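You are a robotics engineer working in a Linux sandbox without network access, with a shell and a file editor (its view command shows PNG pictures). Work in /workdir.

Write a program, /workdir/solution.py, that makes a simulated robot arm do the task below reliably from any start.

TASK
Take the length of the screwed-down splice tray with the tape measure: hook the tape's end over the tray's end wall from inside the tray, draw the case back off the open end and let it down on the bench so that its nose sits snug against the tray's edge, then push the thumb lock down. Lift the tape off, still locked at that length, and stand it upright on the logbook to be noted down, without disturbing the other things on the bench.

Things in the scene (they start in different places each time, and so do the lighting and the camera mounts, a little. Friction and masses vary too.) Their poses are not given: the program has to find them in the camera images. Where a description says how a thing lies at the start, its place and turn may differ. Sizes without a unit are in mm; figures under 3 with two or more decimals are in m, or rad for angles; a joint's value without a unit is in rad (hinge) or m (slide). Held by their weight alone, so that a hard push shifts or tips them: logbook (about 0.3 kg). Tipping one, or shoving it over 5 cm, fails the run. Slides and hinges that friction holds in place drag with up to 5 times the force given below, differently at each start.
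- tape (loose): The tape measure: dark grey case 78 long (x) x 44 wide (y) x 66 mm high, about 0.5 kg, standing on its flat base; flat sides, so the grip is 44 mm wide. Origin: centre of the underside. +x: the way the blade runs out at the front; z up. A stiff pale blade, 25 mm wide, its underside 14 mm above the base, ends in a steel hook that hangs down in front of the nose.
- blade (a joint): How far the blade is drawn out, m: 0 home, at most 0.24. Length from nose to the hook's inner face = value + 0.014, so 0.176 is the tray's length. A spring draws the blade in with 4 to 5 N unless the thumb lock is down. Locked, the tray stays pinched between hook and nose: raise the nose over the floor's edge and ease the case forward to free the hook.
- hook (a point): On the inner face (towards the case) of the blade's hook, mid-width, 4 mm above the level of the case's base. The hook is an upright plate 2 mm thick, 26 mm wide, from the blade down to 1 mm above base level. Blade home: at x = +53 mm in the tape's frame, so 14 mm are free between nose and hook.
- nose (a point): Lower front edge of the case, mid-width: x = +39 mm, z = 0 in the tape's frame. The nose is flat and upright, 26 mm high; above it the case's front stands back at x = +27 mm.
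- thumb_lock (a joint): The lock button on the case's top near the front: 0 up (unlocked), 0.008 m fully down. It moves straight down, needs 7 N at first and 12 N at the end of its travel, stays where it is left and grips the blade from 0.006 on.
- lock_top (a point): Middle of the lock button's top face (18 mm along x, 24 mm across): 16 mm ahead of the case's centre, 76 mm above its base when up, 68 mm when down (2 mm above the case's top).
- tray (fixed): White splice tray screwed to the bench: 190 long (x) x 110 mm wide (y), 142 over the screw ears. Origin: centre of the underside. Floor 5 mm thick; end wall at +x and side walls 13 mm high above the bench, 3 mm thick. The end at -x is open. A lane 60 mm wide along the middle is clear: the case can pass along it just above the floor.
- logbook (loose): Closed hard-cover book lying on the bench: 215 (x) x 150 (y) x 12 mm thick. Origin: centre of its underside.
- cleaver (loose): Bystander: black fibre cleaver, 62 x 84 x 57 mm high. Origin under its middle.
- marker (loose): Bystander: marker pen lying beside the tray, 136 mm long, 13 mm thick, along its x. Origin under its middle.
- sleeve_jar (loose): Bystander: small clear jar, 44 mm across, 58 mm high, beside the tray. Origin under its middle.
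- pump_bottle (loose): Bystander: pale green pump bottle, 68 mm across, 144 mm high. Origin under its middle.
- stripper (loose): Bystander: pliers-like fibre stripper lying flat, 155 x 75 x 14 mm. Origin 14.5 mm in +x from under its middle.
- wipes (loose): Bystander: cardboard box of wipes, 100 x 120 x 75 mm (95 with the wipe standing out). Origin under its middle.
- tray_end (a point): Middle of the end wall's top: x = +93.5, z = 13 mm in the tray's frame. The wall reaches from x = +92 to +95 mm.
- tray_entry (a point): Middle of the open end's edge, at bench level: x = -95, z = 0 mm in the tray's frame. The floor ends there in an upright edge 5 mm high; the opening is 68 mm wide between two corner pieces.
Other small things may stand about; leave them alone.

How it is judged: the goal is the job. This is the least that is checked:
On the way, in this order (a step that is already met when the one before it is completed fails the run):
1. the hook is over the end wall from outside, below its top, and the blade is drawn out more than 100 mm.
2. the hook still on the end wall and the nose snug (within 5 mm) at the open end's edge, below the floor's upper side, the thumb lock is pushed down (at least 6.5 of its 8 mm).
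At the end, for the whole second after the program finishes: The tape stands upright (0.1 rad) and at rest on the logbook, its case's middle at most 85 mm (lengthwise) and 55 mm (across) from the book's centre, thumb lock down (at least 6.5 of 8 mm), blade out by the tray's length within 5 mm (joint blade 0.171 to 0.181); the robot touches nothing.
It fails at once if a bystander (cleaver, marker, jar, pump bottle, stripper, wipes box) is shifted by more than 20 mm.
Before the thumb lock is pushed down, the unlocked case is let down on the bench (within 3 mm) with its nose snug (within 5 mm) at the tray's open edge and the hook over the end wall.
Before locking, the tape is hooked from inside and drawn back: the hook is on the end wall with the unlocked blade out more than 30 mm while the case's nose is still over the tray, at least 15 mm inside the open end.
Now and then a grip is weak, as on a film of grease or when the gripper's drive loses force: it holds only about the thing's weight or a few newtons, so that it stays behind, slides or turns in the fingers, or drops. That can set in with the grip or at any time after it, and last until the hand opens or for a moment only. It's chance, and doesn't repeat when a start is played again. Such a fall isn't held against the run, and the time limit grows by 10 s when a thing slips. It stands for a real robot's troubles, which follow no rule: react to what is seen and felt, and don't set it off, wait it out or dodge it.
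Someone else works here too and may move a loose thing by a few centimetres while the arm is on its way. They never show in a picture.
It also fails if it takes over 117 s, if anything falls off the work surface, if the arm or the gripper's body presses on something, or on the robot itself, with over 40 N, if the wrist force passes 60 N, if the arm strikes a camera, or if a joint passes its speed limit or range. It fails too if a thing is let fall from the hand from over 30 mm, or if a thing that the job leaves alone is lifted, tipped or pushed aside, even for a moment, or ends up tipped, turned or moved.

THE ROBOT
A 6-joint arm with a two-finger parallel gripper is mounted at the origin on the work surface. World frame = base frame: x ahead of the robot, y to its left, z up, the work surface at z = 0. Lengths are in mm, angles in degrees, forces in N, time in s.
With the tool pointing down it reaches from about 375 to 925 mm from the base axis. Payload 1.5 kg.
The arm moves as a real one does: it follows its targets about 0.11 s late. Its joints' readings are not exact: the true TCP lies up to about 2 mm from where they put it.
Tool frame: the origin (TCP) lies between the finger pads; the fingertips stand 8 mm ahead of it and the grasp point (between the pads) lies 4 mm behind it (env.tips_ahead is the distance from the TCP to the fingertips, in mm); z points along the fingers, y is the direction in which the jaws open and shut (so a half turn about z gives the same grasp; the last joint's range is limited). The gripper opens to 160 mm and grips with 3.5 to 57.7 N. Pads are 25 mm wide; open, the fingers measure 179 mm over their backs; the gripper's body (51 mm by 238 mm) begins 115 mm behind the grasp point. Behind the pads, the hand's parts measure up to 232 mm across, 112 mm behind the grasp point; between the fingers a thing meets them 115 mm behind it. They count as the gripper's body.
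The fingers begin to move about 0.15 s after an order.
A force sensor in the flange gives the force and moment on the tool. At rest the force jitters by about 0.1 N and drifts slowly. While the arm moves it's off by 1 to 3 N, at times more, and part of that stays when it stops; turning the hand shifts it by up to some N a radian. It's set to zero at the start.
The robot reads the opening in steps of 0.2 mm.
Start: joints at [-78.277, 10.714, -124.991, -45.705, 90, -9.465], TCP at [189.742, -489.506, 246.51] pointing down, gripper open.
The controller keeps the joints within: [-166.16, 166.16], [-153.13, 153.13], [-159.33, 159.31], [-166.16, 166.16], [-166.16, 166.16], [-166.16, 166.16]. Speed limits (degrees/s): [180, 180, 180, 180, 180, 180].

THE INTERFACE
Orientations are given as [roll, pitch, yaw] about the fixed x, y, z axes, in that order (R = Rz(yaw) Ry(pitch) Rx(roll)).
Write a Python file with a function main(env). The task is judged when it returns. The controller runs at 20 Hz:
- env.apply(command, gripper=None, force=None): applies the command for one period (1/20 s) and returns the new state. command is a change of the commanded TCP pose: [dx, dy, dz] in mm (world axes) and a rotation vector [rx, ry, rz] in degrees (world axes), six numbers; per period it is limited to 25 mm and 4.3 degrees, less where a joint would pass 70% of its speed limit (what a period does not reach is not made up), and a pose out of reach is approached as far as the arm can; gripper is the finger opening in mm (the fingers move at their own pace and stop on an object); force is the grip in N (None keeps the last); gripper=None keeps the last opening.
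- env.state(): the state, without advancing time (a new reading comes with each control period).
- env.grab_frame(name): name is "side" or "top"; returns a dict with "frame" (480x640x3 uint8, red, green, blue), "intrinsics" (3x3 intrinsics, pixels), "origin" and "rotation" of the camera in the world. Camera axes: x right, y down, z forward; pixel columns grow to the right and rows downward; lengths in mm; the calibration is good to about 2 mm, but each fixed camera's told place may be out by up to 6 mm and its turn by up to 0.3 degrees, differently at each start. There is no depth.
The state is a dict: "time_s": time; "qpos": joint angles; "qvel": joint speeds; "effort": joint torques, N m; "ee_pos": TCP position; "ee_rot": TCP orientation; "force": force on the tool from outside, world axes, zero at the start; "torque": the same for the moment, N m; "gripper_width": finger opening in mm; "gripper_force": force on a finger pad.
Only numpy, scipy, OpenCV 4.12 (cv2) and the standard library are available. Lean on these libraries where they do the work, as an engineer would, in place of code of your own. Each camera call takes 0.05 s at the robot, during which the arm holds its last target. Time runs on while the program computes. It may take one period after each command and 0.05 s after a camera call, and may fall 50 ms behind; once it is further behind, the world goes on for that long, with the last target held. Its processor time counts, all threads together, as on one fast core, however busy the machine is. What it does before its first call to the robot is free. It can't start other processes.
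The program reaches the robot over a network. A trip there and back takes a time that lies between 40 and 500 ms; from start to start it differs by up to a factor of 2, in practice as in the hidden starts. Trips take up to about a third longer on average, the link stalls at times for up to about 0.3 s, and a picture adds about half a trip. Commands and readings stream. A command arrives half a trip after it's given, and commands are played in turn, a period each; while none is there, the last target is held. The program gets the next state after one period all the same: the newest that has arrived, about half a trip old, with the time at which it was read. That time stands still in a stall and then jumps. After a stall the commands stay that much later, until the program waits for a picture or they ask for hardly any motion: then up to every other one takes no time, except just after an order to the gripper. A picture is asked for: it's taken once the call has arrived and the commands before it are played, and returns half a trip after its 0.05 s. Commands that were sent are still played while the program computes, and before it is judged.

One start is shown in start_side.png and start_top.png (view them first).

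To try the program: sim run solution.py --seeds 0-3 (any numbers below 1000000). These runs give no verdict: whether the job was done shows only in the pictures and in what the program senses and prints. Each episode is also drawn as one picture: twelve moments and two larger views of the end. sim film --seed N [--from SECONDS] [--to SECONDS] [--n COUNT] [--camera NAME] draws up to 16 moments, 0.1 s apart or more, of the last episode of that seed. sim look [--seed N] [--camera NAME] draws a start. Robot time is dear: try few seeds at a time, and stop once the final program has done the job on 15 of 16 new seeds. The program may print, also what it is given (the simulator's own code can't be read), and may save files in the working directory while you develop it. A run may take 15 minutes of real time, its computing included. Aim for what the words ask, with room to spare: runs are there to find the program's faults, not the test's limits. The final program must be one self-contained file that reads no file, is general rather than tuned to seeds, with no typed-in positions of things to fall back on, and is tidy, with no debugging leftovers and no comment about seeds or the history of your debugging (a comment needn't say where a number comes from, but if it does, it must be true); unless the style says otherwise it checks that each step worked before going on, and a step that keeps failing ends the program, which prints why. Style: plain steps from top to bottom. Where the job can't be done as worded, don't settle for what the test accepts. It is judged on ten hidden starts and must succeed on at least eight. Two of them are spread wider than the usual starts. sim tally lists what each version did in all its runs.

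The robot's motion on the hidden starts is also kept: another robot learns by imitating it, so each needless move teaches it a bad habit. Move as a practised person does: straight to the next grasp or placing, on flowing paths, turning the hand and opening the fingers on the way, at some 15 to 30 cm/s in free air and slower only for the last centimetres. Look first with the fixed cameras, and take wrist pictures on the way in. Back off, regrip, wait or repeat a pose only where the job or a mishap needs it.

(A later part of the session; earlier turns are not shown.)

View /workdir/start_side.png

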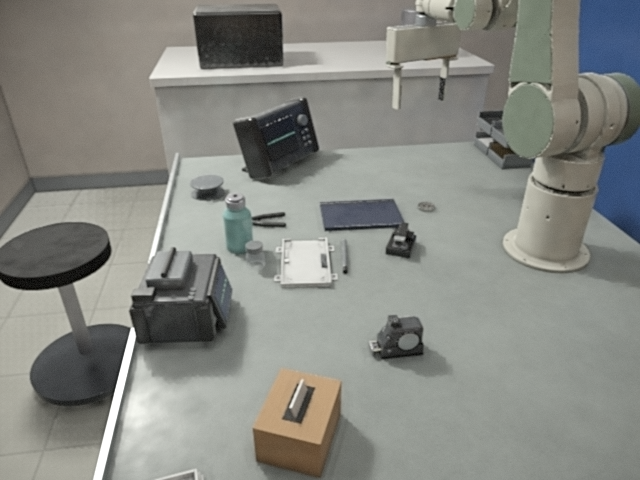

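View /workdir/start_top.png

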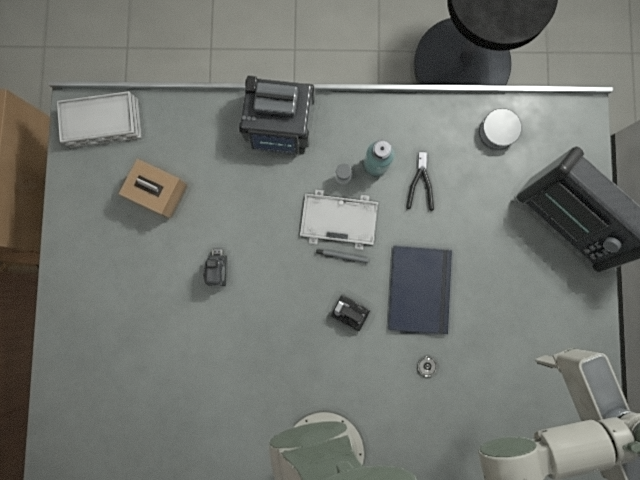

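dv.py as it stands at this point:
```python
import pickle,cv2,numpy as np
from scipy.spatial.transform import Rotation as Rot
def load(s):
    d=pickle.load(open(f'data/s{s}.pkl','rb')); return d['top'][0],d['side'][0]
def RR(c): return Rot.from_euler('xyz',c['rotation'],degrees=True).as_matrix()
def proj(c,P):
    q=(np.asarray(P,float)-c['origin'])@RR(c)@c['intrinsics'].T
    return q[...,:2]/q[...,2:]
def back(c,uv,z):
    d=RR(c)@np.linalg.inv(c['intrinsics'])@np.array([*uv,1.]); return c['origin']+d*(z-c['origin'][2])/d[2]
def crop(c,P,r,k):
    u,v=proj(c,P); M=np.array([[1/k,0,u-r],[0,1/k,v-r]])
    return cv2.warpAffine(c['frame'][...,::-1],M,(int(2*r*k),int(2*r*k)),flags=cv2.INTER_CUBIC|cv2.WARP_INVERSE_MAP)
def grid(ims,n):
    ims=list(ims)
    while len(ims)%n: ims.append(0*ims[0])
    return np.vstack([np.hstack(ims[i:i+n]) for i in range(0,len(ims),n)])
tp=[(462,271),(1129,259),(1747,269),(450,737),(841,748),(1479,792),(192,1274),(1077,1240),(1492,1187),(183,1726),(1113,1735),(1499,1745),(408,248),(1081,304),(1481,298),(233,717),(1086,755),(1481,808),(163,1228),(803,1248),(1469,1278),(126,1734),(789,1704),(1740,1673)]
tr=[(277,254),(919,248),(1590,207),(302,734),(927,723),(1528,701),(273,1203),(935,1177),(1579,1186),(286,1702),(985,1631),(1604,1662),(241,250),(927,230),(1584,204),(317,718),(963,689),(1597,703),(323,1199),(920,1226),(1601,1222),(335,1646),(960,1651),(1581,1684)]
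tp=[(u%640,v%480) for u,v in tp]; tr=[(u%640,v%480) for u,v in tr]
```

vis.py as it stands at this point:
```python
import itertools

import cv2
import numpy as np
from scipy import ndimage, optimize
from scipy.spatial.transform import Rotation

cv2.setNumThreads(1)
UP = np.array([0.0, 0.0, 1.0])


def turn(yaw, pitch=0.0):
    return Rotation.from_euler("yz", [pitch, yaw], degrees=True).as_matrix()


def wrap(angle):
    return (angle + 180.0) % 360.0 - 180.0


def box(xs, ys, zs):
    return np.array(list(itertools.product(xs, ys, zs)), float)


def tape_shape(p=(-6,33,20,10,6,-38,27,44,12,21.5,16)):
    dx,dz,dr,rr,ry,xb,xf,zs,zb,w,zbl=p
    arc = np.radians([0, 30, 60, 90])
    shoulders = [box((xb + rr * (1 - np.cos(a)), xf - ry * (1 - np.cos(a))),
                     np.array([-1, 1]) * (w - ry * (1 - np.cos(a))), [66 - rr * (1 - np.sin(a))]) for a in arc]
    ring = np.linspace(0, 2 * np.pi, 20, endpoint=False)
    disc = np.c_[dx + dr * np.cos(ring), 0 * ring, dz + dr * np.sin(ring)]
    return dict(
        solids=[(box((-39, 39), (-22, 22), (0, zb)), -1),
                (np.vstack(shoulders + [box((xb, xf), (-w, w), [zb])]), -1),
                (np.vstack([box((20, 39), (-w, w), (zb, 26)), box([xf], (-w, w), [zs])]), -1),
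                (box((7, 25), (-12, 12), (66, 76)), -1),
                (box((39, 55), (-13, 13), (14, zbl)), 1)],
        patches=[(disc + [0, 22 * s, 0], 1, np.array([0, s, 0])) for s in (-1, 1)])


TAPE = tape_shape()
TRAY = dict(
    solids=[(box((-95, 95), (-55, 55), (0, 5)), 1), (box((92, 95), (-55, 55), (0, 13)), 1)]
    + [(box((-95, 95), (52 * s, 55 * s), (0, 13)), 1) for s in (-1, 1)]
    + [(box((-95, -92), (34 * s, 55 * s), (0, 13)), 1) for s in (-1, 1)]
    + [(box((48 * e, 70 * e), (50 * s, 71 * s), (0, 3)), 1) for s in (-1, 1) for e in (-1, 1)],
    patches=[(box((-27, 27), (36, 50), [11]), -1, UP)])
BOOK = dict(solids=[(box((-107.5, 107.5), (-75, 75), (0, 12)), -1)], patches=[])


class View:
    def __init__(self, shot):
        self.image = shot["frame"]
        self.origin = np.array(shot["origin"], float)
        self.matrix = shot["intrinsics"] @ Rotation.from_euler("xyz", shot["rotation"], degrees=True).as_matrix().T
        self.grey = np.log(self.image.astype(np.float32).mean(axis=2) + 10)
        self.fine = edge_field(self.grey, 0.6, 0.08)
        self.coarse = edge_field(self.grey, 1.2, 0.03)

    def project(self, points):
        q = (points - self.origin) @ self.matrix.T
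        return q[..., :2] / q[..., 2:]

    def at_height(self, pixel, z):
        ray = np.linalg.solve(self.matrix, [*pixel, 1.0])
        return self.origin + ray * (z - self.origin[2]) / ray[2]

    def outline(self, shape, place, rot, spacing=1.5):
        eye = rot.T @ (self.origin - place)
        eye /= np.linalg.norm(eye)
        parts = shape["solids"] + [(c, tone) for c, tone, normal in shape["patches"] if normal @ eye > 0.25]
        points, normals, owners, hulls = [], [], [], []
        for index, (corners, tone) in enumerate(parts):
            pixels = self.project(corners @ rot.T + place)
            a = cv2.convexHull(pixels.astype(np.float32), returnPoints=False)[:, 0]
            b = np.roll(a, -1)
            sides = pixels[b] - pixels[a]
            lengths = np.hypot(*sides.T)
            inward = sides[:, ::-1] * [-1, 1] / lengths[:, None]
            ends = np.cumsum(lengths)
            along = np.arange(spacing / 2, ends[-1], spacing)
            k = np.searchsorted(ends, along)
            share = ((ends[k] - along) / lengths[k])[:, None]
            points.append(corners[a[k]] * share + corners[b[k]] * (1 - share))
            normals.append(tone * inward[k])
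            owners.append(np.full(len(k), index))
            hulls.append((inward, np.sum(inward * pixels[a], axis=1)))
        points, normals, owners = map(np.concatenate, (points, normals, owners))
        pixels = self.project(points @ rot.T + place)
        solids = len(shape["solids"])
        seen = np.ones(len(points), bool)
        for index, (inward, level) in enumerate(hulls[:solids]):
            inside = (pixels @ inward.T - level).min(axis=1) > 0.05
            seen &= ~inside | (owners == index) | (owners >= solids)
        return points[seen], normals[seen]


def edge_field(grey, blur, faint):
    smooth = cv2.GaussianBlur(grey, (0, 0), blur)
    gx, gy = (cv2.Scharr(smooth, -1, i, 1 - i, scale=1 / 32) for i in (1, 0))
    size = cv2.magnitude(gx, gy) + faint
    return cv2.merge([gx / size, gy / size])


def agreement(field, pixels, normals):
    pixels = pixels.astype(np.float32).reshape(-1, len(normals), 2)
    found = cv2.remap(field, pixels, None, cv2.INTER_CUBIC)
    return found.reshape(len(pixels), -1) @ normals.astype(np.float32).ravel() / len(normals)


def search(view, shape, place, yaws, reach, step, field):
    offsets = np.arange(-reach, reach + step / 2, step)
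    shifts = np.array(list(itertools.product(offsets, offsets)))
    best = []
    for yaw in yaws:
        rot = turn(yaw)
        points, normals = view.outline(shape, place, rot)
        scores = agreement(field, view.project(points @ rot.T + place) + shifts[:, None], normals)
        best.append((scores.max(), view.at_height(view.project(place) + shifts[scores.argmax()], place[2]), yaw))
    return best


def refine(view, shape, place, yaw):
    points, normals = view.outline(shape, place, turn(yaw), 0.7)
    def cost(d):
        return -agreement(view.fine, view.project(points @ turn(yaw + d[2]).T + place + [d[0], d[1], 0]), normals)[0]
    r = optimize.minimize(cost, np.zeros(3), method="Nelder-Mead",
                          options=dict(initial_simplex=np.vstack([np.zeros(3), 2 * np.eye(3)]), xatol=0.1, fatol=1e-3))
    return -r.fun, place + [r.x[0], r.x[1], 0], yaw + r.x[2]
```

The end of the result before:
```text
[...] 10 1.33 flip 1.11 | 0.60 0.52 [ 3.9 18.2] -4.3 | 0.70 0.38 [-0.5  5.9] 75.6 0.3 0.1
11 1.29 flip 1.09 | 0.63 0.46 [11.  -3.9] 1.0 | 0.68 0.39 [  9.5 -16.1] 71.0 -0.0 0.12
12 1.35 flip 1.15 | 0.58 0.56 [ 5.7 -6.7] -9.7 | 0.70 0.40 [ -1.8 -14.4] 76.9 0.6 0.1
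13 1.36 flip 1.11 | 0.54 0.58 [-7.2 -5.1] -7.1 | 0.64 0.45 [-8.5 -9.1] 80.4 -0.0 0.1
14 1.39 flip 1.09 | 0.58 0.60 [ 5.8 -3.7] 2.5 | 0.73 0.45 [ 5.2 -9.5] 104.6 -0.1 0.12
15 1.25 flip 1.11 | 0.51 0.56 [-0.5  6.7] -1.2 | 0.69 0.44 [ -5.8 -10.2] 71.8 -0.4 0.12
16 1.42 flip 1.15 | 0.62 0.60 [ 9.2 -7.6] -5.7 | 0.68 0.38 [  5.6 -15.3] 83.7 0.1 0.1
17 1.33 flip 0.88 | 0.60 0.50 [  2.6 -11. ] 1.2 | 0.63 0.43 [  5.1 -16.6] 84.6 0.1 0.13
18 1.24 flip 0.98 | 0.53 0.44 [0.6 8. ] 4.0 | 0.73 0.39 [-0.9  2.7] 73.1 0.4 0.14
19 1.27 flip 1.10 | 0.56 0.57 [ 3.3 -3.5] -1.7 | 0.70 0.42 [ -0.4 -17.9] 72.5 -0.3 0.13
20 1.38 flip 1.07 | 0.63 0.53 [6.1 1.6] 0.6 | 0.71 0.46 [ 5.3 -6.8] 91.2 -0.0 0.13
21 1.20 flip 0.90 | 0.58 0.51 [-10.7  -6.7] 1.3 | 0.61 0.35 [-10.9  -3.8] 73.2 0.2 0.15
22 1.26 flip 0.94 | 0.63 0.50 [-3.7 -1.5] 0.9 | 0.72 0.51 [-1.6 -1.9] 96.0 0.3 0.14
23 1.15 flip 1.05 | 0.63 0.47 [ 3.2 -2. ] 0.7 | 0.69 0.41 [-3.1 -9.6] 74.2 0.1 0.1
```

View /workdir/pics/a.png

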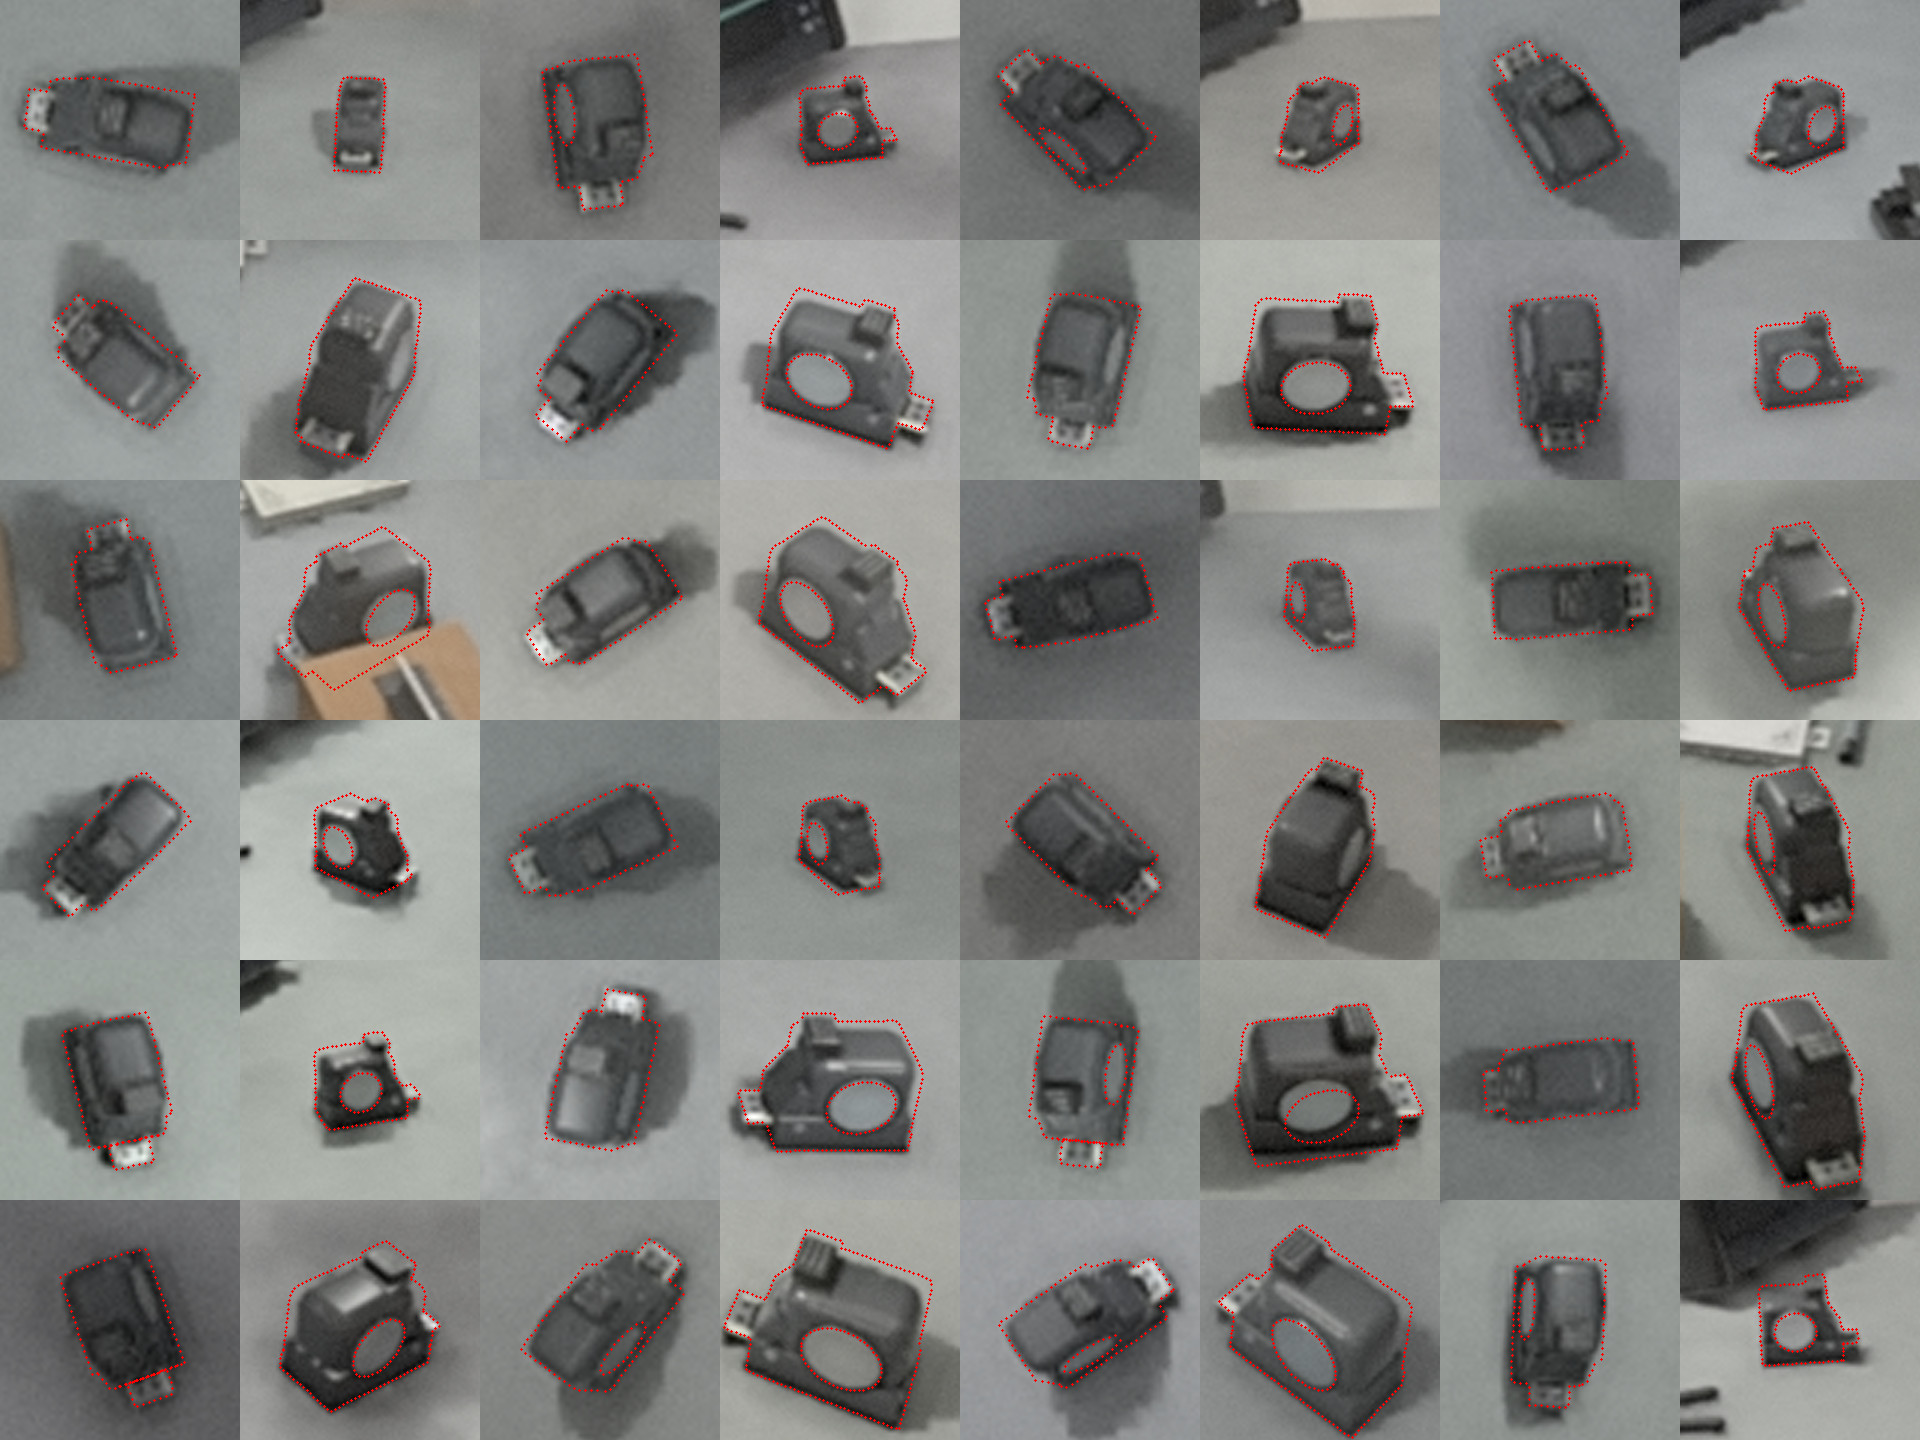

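```bash
cd /workdir; python3 - <<'E'
s=open('vis.py').read()
a=s.index('def tape_shape'); b=s.index('BOOK =')
s=s[:a]+'''def tape_shape(p=(-6,32,20,12,-38,27,44,12,21.5,16,76,12,9,26)):
    dx,dz,dr,rr,xb,xf,zs,zb,w,zbl,lz,lw,ll,nz=p
    arc = np.radians([0, 30, 60, 90])
    ball = np.array([[np.cos(a)*np.cos(b),np.cos(a)*np.sin(b),np.sin(a)] for a in arc for b in np.radians(range(0,360,30))])
    top=(box((xb+rr,xf-rr),(-w+rr,w-rr),[66-rr])[:,None]+rr*ball).reshape(-1,3)
    low=top.copy(); low[:,2]=zb
    ring = np.linspace(0, 2 * np.pi, 20, endpoint=False)
    disc = np.c_[dx + dr * np.cos(ring), 0 * ring, dz + dr * np.sin(ring)]
    return dict(
        solids=[(box((-39, 39), (-22, 22), (0, zb)), -1),
                (np.vstack([top,low]), -1),
                (np.vstack([box((20, 39), (-20, 20), (zb, nz)), box([xf], (-18, 18), [zs])]), -1),
                (box((16-ll, 16+ll), (-lw, lw), (62, lz)), -1),
                (box((39, 55), (-13, 13), (14, zbl)), 1)],
        patches=[(disc + [0, 22 * s, 0], 1, np.array([0, s, 0])) for s in (-1, 1)])


def tray_shape(p=(48,70,3,-27,27,36,50,11)):
    e0,e1,ez,h0,h1,y0,y1,hz=p
    return dict(
    solids=[(box((-95, 95), (-55, 55), (0, 5)), 1), (box((92, 95), (-55, 55), (0, 13)), 1)]
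    + [(box((-95, 95), (52 * s, 55 * s), (0, 13)), 1) for s in (-1, 1)]
    + [(box((-95, -92), (34 * s, 55 * s), (0, 13)), 1) for s in (-1, 1)]
    + [(box((e0 * e, e1 * e), (50 * s, 71 * s), (0, ez)), 1) for s in (-1, 1) for e in (-1, 1)],
    patches=[(box((h0, h1), (y0, y1), [5,hz]), -1, UP)])
TAPE = tape_shape()
TRAY = tray_shape()
'''+s[b:]
s=s.replace("np.log(self.image.astype(np.float32).mean(axis=2) + 10)","cv2.cvtColor(self.image.astype(np.float32), cv2.COLOR_RGB2GRAY)")
s=s.replace("0.6, 0.08)","0.6, 4)").replace("1.2, 0.03)","1.1, 2.5)").replace("size = cv2.magnitude(gx, gy) + faint","size = cv2.GaussianBlur(cv2.dilate(cv2.magnitude(gx, gy), np.ones((5, 5))), (0, 0), 1) + faint")
s=s.replace("lengths = np.hypot(*sides.T)","lengths = np.hypot(*sides.T) + 1e-9")
open('vis.py','w').write(s)
E
python3 t1.py >/dev/null
cat > t2.py <<'E'
from dv import *
from vis import *
V=[[View(c) for c in load(s)] for s in range(24)]
R=pickle.load(open('data/R.pk','rb'))
for fn,o in ((tape_shape,0),(tray_shape,2)):
    p=np.array(fn.__defaults__[0],float)
    obs=[[V[s][k],*R[s][o+k][1:]] for s in range(24) for k in (0,1) if s!=8]
    def sc(p):
        sh=fn(p);t=0
        for v,pl,y in obs:
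            pts,n=v.outline(sh,pl,turn(y),.7); t+=agreement(v.fine,v.project(pts@turn(y).T+pl),n)[0]
        return t/len(obs)
    for it,st in enumerate((2,2,1.5,1,1,1,.5,.5,.5)):
        b=sc(p)
        for i in range(len(p)):
            for d in (st,-st):
                q=p.copy();q[i]+=d;c=sc(q)
                if c>b:b,p=c,q;break
        sh=fn(p)
        for ob in obs: ob[1:]=refine(ob[0],sh,*ob[1:])[1:]
        print(round(b,4),p.tolist())
E
python3 t2.py
```

View /workdir/pics/b.png

```text
0.5989 [-6.0, 34.0, 18.0, 12.0, -38.0, 27.0, 46.0, 14.0, 21.5, 16.0, 74.0, 10.0, 9.0, 26.0]
0.6123 [-6.0, 36.0, 20.0, 12.0, -38.0, 27.0, 46.0, 16.0, 21.5, 16.0, 74.0, 10.0, 9.0, 26.0]
0.6177 [-7.5, 36.0, 18.5, 12.0, -38.0, 27.0, 46.0, 17.5, 21.5, 16.0, 74.0, 11.5, 9.0, 26.0]
0.6257 [-7.5, 37.0, 19.5, 12.0, -38.0, 27.0, 46.0, 18.5, 21.5, 16.0, 74.0, 10.5, 9.0, 25.0]
0.6275 [-7.5, 37.0, 19.5, 12.0, -38.0, 27.0, 46.0, 19.5, 21.5, 17.0, 74.0, 10.5, 8.0, 25.0]
0.6287 [-7.5, 37.0, 19.5, 12.0, -38.0, 27.0, 45.0, 20.5, 21.5, 17.0, 75.0, 10.5, 8.0, 26.0]
0.6314 [-7.5, 37.5, 19.0, 12.5, -38.0, 27.0, 45.5, 20.5, 22.0, 17.0, 75.0, 11.0, 8.0, 25.5]
0.6329 [-7.5, 37.5, 19.0, 13.0, -38.0, 27.0, 46.0, 21.0, 22.0, 17.0, 74.5, 11.0, 8.0, 26.0]
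0.6335 [-7.5, 37.5, 19.0, 13.0, -38.0, 27.0, 46.0, 21.5, 22.0, 17.0, 74.5, 11.0, 8.0, 26.5]
0.6288 [50.0, 70.0, 3.0, -27.0, 27.0, 36.0, 50.0, 9.0]
0.6303 [50.0, 70.0, 3.0, -27.0, 27.0, 36.0, 50.0, 7.0]
0.6314 [48.5, 70.0, 1.5, -27.0, 28.5, 36.0, 50.0, 5.5]
0.6336 [48.5, 71.0, 1.5, -28.0, 28.5, 36.0, 50.0, 4.5]
0.6341 [49.5, 71.0, 1.5, -28.0, 27.5, 36.0, 50.0, 3.5]
0.6341 [49.5, 71.0, 1.5, -28.0, 27.5, 36.0, 50.0, 3.5]
0.635 [49.0, 71.0, 1.5, -28.0, 27.5, 36.5, 49.5, 3.0]
0.6352 [49.0, 71.0, 1.5, -28.0, 27.5, 36.5, 49.5, 2.5]
0.6352 [49.0, 71.0, 1.5, -28.0, 27.5, 36.5, 49.5, 2.5]
```

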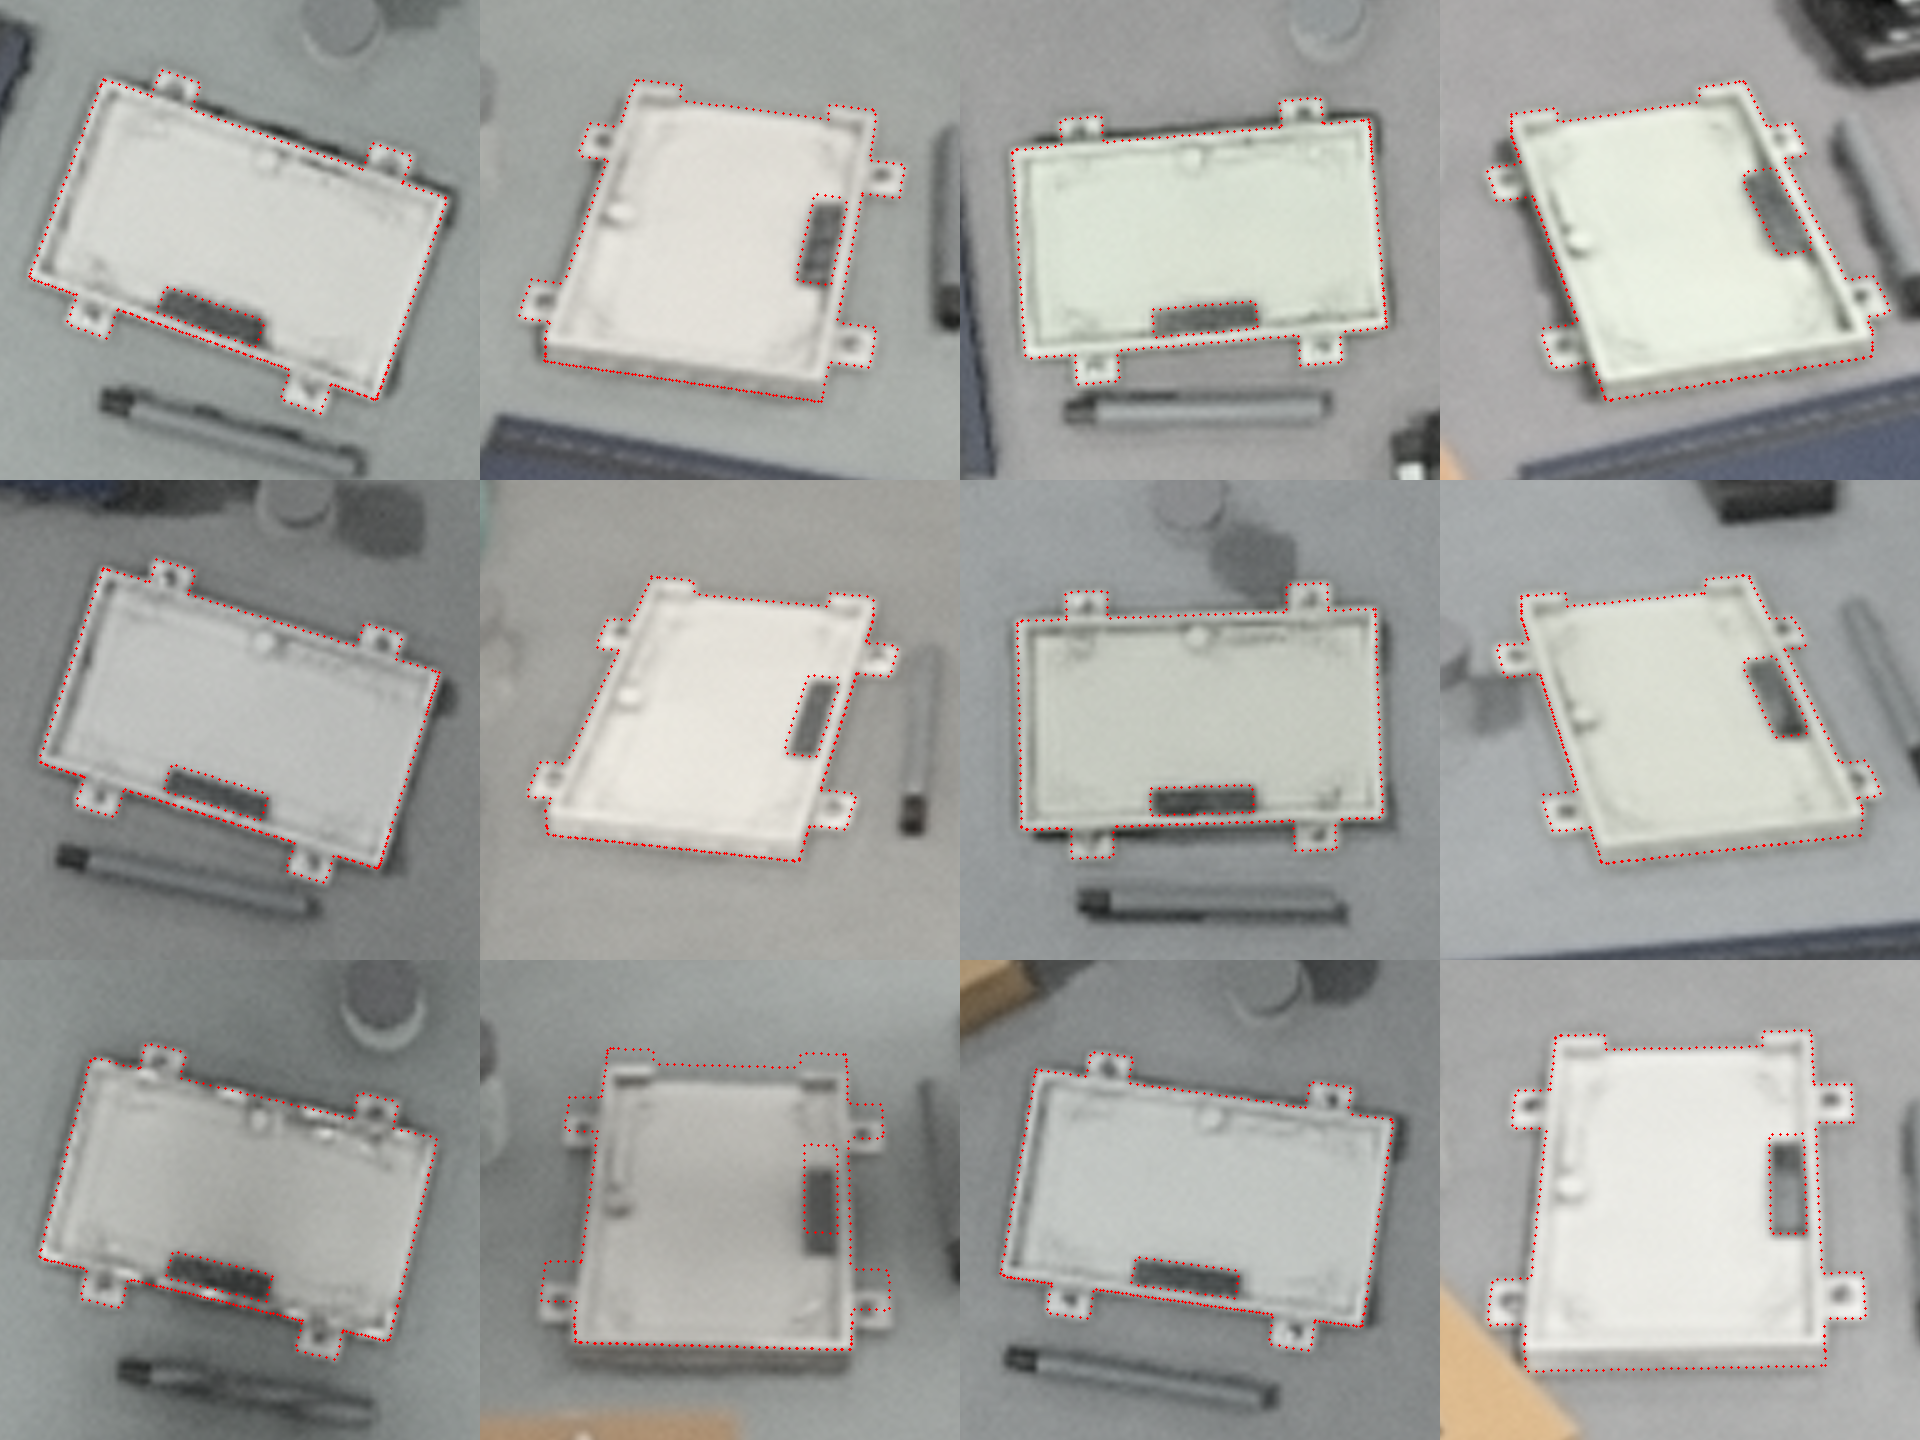

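```bash
cd /workdir; python3 - <<'E'
s=open('vis.py').read()
s=s.replace("(-6,32,20,12,-38,27,44,12,21.5,16,76,12,9,26)","(-7,37.5,19,13,-38.5,27,46,22,22,17,75,11,8,26)")
s=s.replace("(48,70,3,-27,27,36,50,11)","(49,71,3,-28,28,36,50,7)")
s=s.replace("[(box((-95, 95), (-55, 55), (0, 5)), 1), (box((92, 95), (-55, 55), (0, 13)), 1)]","[(box((-95, 70), (-53, 53), [5]), 1), (box((40, 95), (-54, 54), [13]), 1)]")
s=s.replace("(box((-95, 95), (52 * s, 55 * s), (0, 13)), 1)","(box((-95, 95), (45 * s, 55 * s), [13]), 1)")
s=s.replace("(box((-95, -92), (34 * s, 55 * s), (0, 13)), 1)","(box((-95, -92), (34 * s, 55 * s), (5, 13)), 1)").replace("(0, ez)","[ez]")
open('vis.py','w').write(s)
E
python3 t1.py
cat > t3.py <<'E'
from dv import *
from vis import *
# orthophotos round the robot's foot, and heights of the tall things
a=[]
for s in range(12):
    t,sd=load(s)
    for c in (t,sd):
        im=crop(c,[0,0,20],60,4).copy()
        an=np.radians(range(0,360,6))
        for z in (0,15):
          for p in (proj(c,np.c_[100*np.cos(an),100*np.sin(an),0*an+z])-proj(c,[0,0,20])+60)*4: cv2.circle(im,tuple(np.round(p).astype(int)),1,(0,0,255),-1)
        a.append(im)
cv2.imwrite('pics/c.png',grid(a[:12],4))
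E
python3 t3.py
cat > p1.py <<'E'
import numpy as np
np.set_printoptions(precision=2,suppress=True,linewidth=200)
def main(env):
    def go(c,n,**k):
        for i in range(n):
            s=env.apply(c,**k); print('%.2f'%s['time_s'],s['ee_pos'],s['ee_rot'],s['force'],s['torque'],round(s['gripper_width'],1))
    go([0]*6,8); print('move'); go([10,0,0,0,0,0],15,gripper=60); print('stop'); go([0]*6,20)
E
sim run p1.py --seeds 0-0
```

View /workdir/pics/c.png

```text
0 1.26 flip 1.07 | 0.57 0.66 [-0.5 13.9] 2.1 | 0.71 0.68 [-5.4  3.1] 70.4 0.2 0.15
1 1.21 flip 0.84 | 0.69 0.65 [  3.9 -10.3] -0.6 | 0.75 0.61 [ 4.7 -7.9] 93.8 -0.1 0.13
2 1.11 flip 0.83 | 0.61 0.61 [ 5.4 18.5] 3.6 | 0.71 0.64 [1.2 9.7] 73.6 0.1 0.14
3 1.27 flip 0.91 | 0.64 0.67 [-3.3 -4. ] 0.4 | 0.69 0.48 [-2.5  1.1] 93.3 -0.1 0.13
4 1.20 flip 0.90 | 0.52 0.69 [5.5 5.1] 0.2 | 0.70 0.66 [6.5 5. ] 77.3 0.5 0.19
5 1.13 flip 0.80 | 0.51 0.67 [0.1 0.4] 1.6 | 0.75 0.70 [0.9 0.9] 81.1 0.3 0.17
6 1.25 flip 0.93 | 0.57 0.68 [2.5 7.2] -0.3 | 0.70 0.60 [1.3 5.3] 85.1 -0.4 0.17
7 1.19 flip 0.91 | 0.64 0.68 [3.6 0.7] -2.1 | 0.70 0.62 [3.1 2.4] 79.0 0.3 0.16
8 0.84 flip 0.56 | 0.51 0.44 [-3.5 -4.5] 0.8 | 0.73 0.53 [-5.  -6.5] 101.4 0.1 0.16
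9 1.28 flip 0.88 | 0.66 0.70 [-3.2  7.2] 0.7 | 0.74 0.64 [-2.5 11.1] 101.1 0.4 0.19
10 1.17 flip 0.91 | 0.62 0.60 [ 3.7 15.2] -1.7 | 0.70 0.59 [ 0.6 10.8] 75.6 0.3 0.12
11 1.17 flip 0.88 | 0.67 0.61 [11.6 -4.2] 1.3 | 0.70 0.56 [12.3 -3.8] 70.9 0.0 0.19
12 1.18 flip 0.92 | 0.62 0.64 [ 4.9 -6.6] 0.5 | 0.75 0.59 [ 0.4 -3.2] 76.8 0.5 0.15
13 1.25 flip 0.95 | 0.59 0.64 [-8.  -7.8] -1.8 | 0.70 0.64 [-8.  -5.9] 80.3 0.1 0.15
14 1.29 flip 0.87 | 0.60 0.70 [ 5.5 -5.2] 1.0 | 0.69 0.60 [ 5.1 -5.7] 104.6 0.1 0.19
15 1.16 flip 0.95 | 0.51 0.65 [-1.1  4.1] -0.8 | 0.73 0.63 [-2.3  2.2] 71.7 0.0 0.17
16 1.29 flip 0.88 | 0.60 0.67 [ 9.8 -4.1] -0.9 | 0.74 0.55 [ 7.6 -2.1] 83.7 0.2 0.12
17 1.31 flip 0.75 | 0.61 0.74 [  3.7 -10.3] 0.1 | 0.71 0.54 [  5.7 -12.7] 84.7 0.1 0.17
18 1.17 flip 0.88 | 0.58 0.67 [0.2 5.1] 0.3 | 0.73 0.66 [0.5 8.4] 73.1 0.3 0.2
19 1.22 flip 0.94 | 0.61 0.71 [ 3.  -4.7] -0.6 | 0.78 0.65 [ 2.9 -6.3] 72.5 -0.0 0.22
20 1.27 flip 0.87 | 0.60 0.64 [6.1 2.7] 0.6 | 0.76 0.60 [6.3 1.6] 91.1 -0.2 0.19
21 1.19 flip 0.73 | 0.64 0.65 [-8.9 -5.4] -0.0 | 0.62 0.55 [-10.    1.6] 73.3 0.5 0.24
22 1.19 flip 0.81 | 0.69 0.67 [-2.2 -1.3] 0.6 | 0.71 0.66 [-1.1  1.7] 95.9 0.3 0.19
23 1.07 flip 0.83 | 0.66 0.48 [3.7 2.1] 0.6 | 0.72 0.63 [-0.2  1.7] 74.1 0.9 0.12
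seed 0: ran (3.57 s)
  peaks (forces smoothed over 0.04 s; joint_speed as a share of its limit): {'wrist_N': 3.35, 'joint_speed': 0.12}
  printed:
    0.00 [ 188.5  -483.47  239.09] [-179.82    1.08  -68.81] [0. 0. 0.] [-0. -0.  0.] 160.0
    0.00 [ 188.5  -483.47  239.09] [-179.82    1.08  -68.81] [0. 0. 0.] [-0. -0.  0.] 160.0
    0.04 [ 188.49 -483.39  239.  ] [-179.81    1.1   -68.81] [ 0.61 -0.18  0.03] [ 0.   -0.01  0.  ] 160.0
    0.09 [ 188.47 -483.26  238.86] [-179.81    1.12  -68.81] [-0.14  0.02 -0.18] [ 0.02  0.   -0.01] 160.0
    0.14 [ 188.49 -483.39  238.99] [-179.81    1.1   -68.81] [ 0.23  0.15 -0.1 ] [-0.01 -0.    0.01] 160.0
    0.19 [ 188.5  -483.42  239.03] [-179.81    1.09  -68.81] [-0.12  0.13 -0.02] [ 0.01 -0.   -0.01] 160.0
    0.24 [ 188.47 -483.31  238.91] [-179.81    1.11  -68.81] [-0.35 -0.03 -0.5 ] [0.01 0.02 0.01] 160.0
    0.29 [ 188.48 -483.34  238.94] [-179.81    1.11  -68.81] [-0.08 -0.55 -0.61] [ 0.    0.02 -0.  ] 160.0
    move
    0.34 [ 188.5  -483.4   239.02] [-179.81    1.09  -68.81] [-0.5  -0.33 -0.06] [-0.01  0.    0.  ] 160.0
    0.39 [ 188.48 -483.35  238.95] [-179.81    1.1   -68.81] [-0.45 -0.33 -0.23] [-0.    0.01  0.  ] 160.0
    0.44 [ 188.48 -483.32  238.92] [-179.81    1.11  -68.81] [-0.64 -0.38 -0.3 ] [ 0.02  0.02 -0.  ] 160.0
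    0.49 [ 188.49 -483.38  238.99] [-179.81    1.1   -68.81] [-0.38 -0.2  -0.47] [0.   0.02 0.  ] 160.0
    0.54 [ 188.49 -483.37  238.98] [-179.81    1.1   -68.81] [-0.42 -0.36 -0.51] [-0.02  0.02 -0.01] 160.0
    0.59 [ 188.55 -483.35  238.93] [-179.88    1.12  -68.95] [-3.31  0.31 -1.32] [ 0.02  0.23 -0.02] 160.0
    0.64 [ 192.9  -483.84  239.46] [-179.96    1.05  -69.11] [-4.12  1.51 -0.75] [ 0.04  0.31 -0.01] 160.0
    0.69 [ 202.59 -485.12  241.08] [-179.9     0.79  -69.03] [-2.02  1.09 -0.6 ] [0.05 0.06 0.01] 158.4
    0.74 [ 212.89 -486.69  242.69] [-179.93    0.54  -68.95] [-2.33 -0.75  0.18] [-0.02  0.04  0.  ] 151.7
    0.79 [ 223.28 -486.98  242.99] [-179.94    0.5   -68.88] [-0.94  0.63 -0.6 ] [-0.    0.02  0.  ] 142.8
    0.84 [ 233.46 -486.53  242.55] [-179.93    0.57  -68.83] [-0.59 -0.41 -0.61] [ 0.03  0.01 -0.01] 133.1
    0.89 [ 243.46 -486.21  242.16] [-179.94    0.62  -68.81] [-0.94 -0.18 -1.85] [0.05 0.04 0.  ] 123.0
    0.94 [ 253.51 -486.09  241.99] [-179.95    0.64  -68.79] [-1.02 -0.93 -1.11] [0.03 0.02 0.  ] 112.9
    0.99 [ 263.51 -486.09  241.92] [-179.96    0.64  -68.78] [-0.33  0.77 -1.03] [0.04 0.01 0.  ] 102.8
    1.04 [ 273.49 -486.11  241.86] [-179.98    0.64  -68.78] [-0.61  0.85  0.13] [ 0.05  0.03 -0.  ] 92.7
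    stop
    1.09 [ 283.45 -486.1   241.77] [-179.99    0.65  -68.78] [-0.75  0.32 -0.43] [0.02 0.02 0.  ] 82.6
    1.14 [ 293.4  -486.09  241.67] [-180.      0.66  -68.78] [-0.34  0.81 -0.5 ] [ 0.03  0.03 -0.01] 72.3
    1.19 [ 303.33 -486.09  241.57] [179.99   0.67 -68.78] [-0.3   0.3  -0.62] [0.04 0.02 0.01] 64.5
    1.24 [ 313.28 -486.08  241.46] [179.98   0.68 -68.78] [-1.41  0.93 -0.58] [0.03 0.02 0.02] 61.6
    1.29 [ 323.21 -486.07  241.35] [179.97   0.69 -68.78] [-1.66 -0.46 -0.48] [ 0.01  0.03 -0.  ] 60.6
    1.34 [ 333.04 -486.03  241.32] [-179.97    0.66  -68.66] [ 1.53  0.31 -1.88] [-0.01 -0.18  0.  ] 60.2
    1.40 [ 339.17 -486.18  241.7 ] [-179.93    0.58  -68.54] [ 2.22  1.98 -1.62] [ 0.09 -0.21  0.01] 60.0
    1.44 [ 339.56 -486.91  242.32] [-180.      0.49  -68.63] [ 0.21  0.1  -0.84] [ 0.03 -0.03 -0.01] 60.0
    1.49 [ 339.28 -487.39  242.91] [179.95   0.42 -68.71] [-0.5   0.07 -0.56] [ 0.    0.03 -0.  ] 60.0
    1.54 [ 339.37 -487.1   243.1 ] [179.97   0.42 -68.73] [-0.02  0.75 -1.09] [0.06 0.01 0.  ] 60.0
    1.59 [ 339.25 -487.35  243.71] [179.97   0.36 -68.76] [-0.32  0.96 -0.62] [ 0.05  0.02 -0.  ] 60.0
    1.64 [ 339.18 -487.96  244.54] [179.97   0.26 -68.79] [ 0.38  0.21 -0.11] [0.03 0.   0.01] 60.0
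    1.69 [ 339.26 -488.35  245.15] [179.98   0.2  -68.8 ] [-0.12  0.61 -1.22] [ 0.06  0.01 -0.  ] 60.0
    1.74 [ 339.27 -488.66  245.55] [179.99   0.15 -68.82] [ 0.07  0.7  -0.77] [0.05 0.01 0.01] 60.0
    1.79 [ 339.28 -488.85  245.78] [179.99   0.13 -68.82] [-0.07  0.87 -1.29] [0.06 0.01 0.01] 60.0
    1.83 [ 339.31 -488.92  245.87] [179.99   0.12 -68.82] [ 0.12  0.5  -1.34] [ 0.05 -0.01  0.01] 60.0
    1.89 [ 339.33 -489.01  245.96] [179.99   0.11 -68.83] [ 0.37  0.75 -1.1 ] [ 0.04  0.01 -0.  ] 60.0
    1.95 [ 339.36 -489.09  246.03] [179.99   0.1  -68.83] [ 0.54  0.83 -1.19] [0.05 0.01 0.01] 60.0
    1.99 [ 339.41 -489.18  246.12] [179.99   0.08 -68.83] [ 0.32  1.03 -1.26] [0.06 0.01 0.  ] 60.0
    2.04 [ 339.46 -489.3   246.23] [180.     0.06 -68.83] [ 0.17  0.78 -1.4 ] [0.06 0.01 0.02] 60.0
seed 0 drawn, picture: /workdir/pics/film_25_0.png
1 run
```

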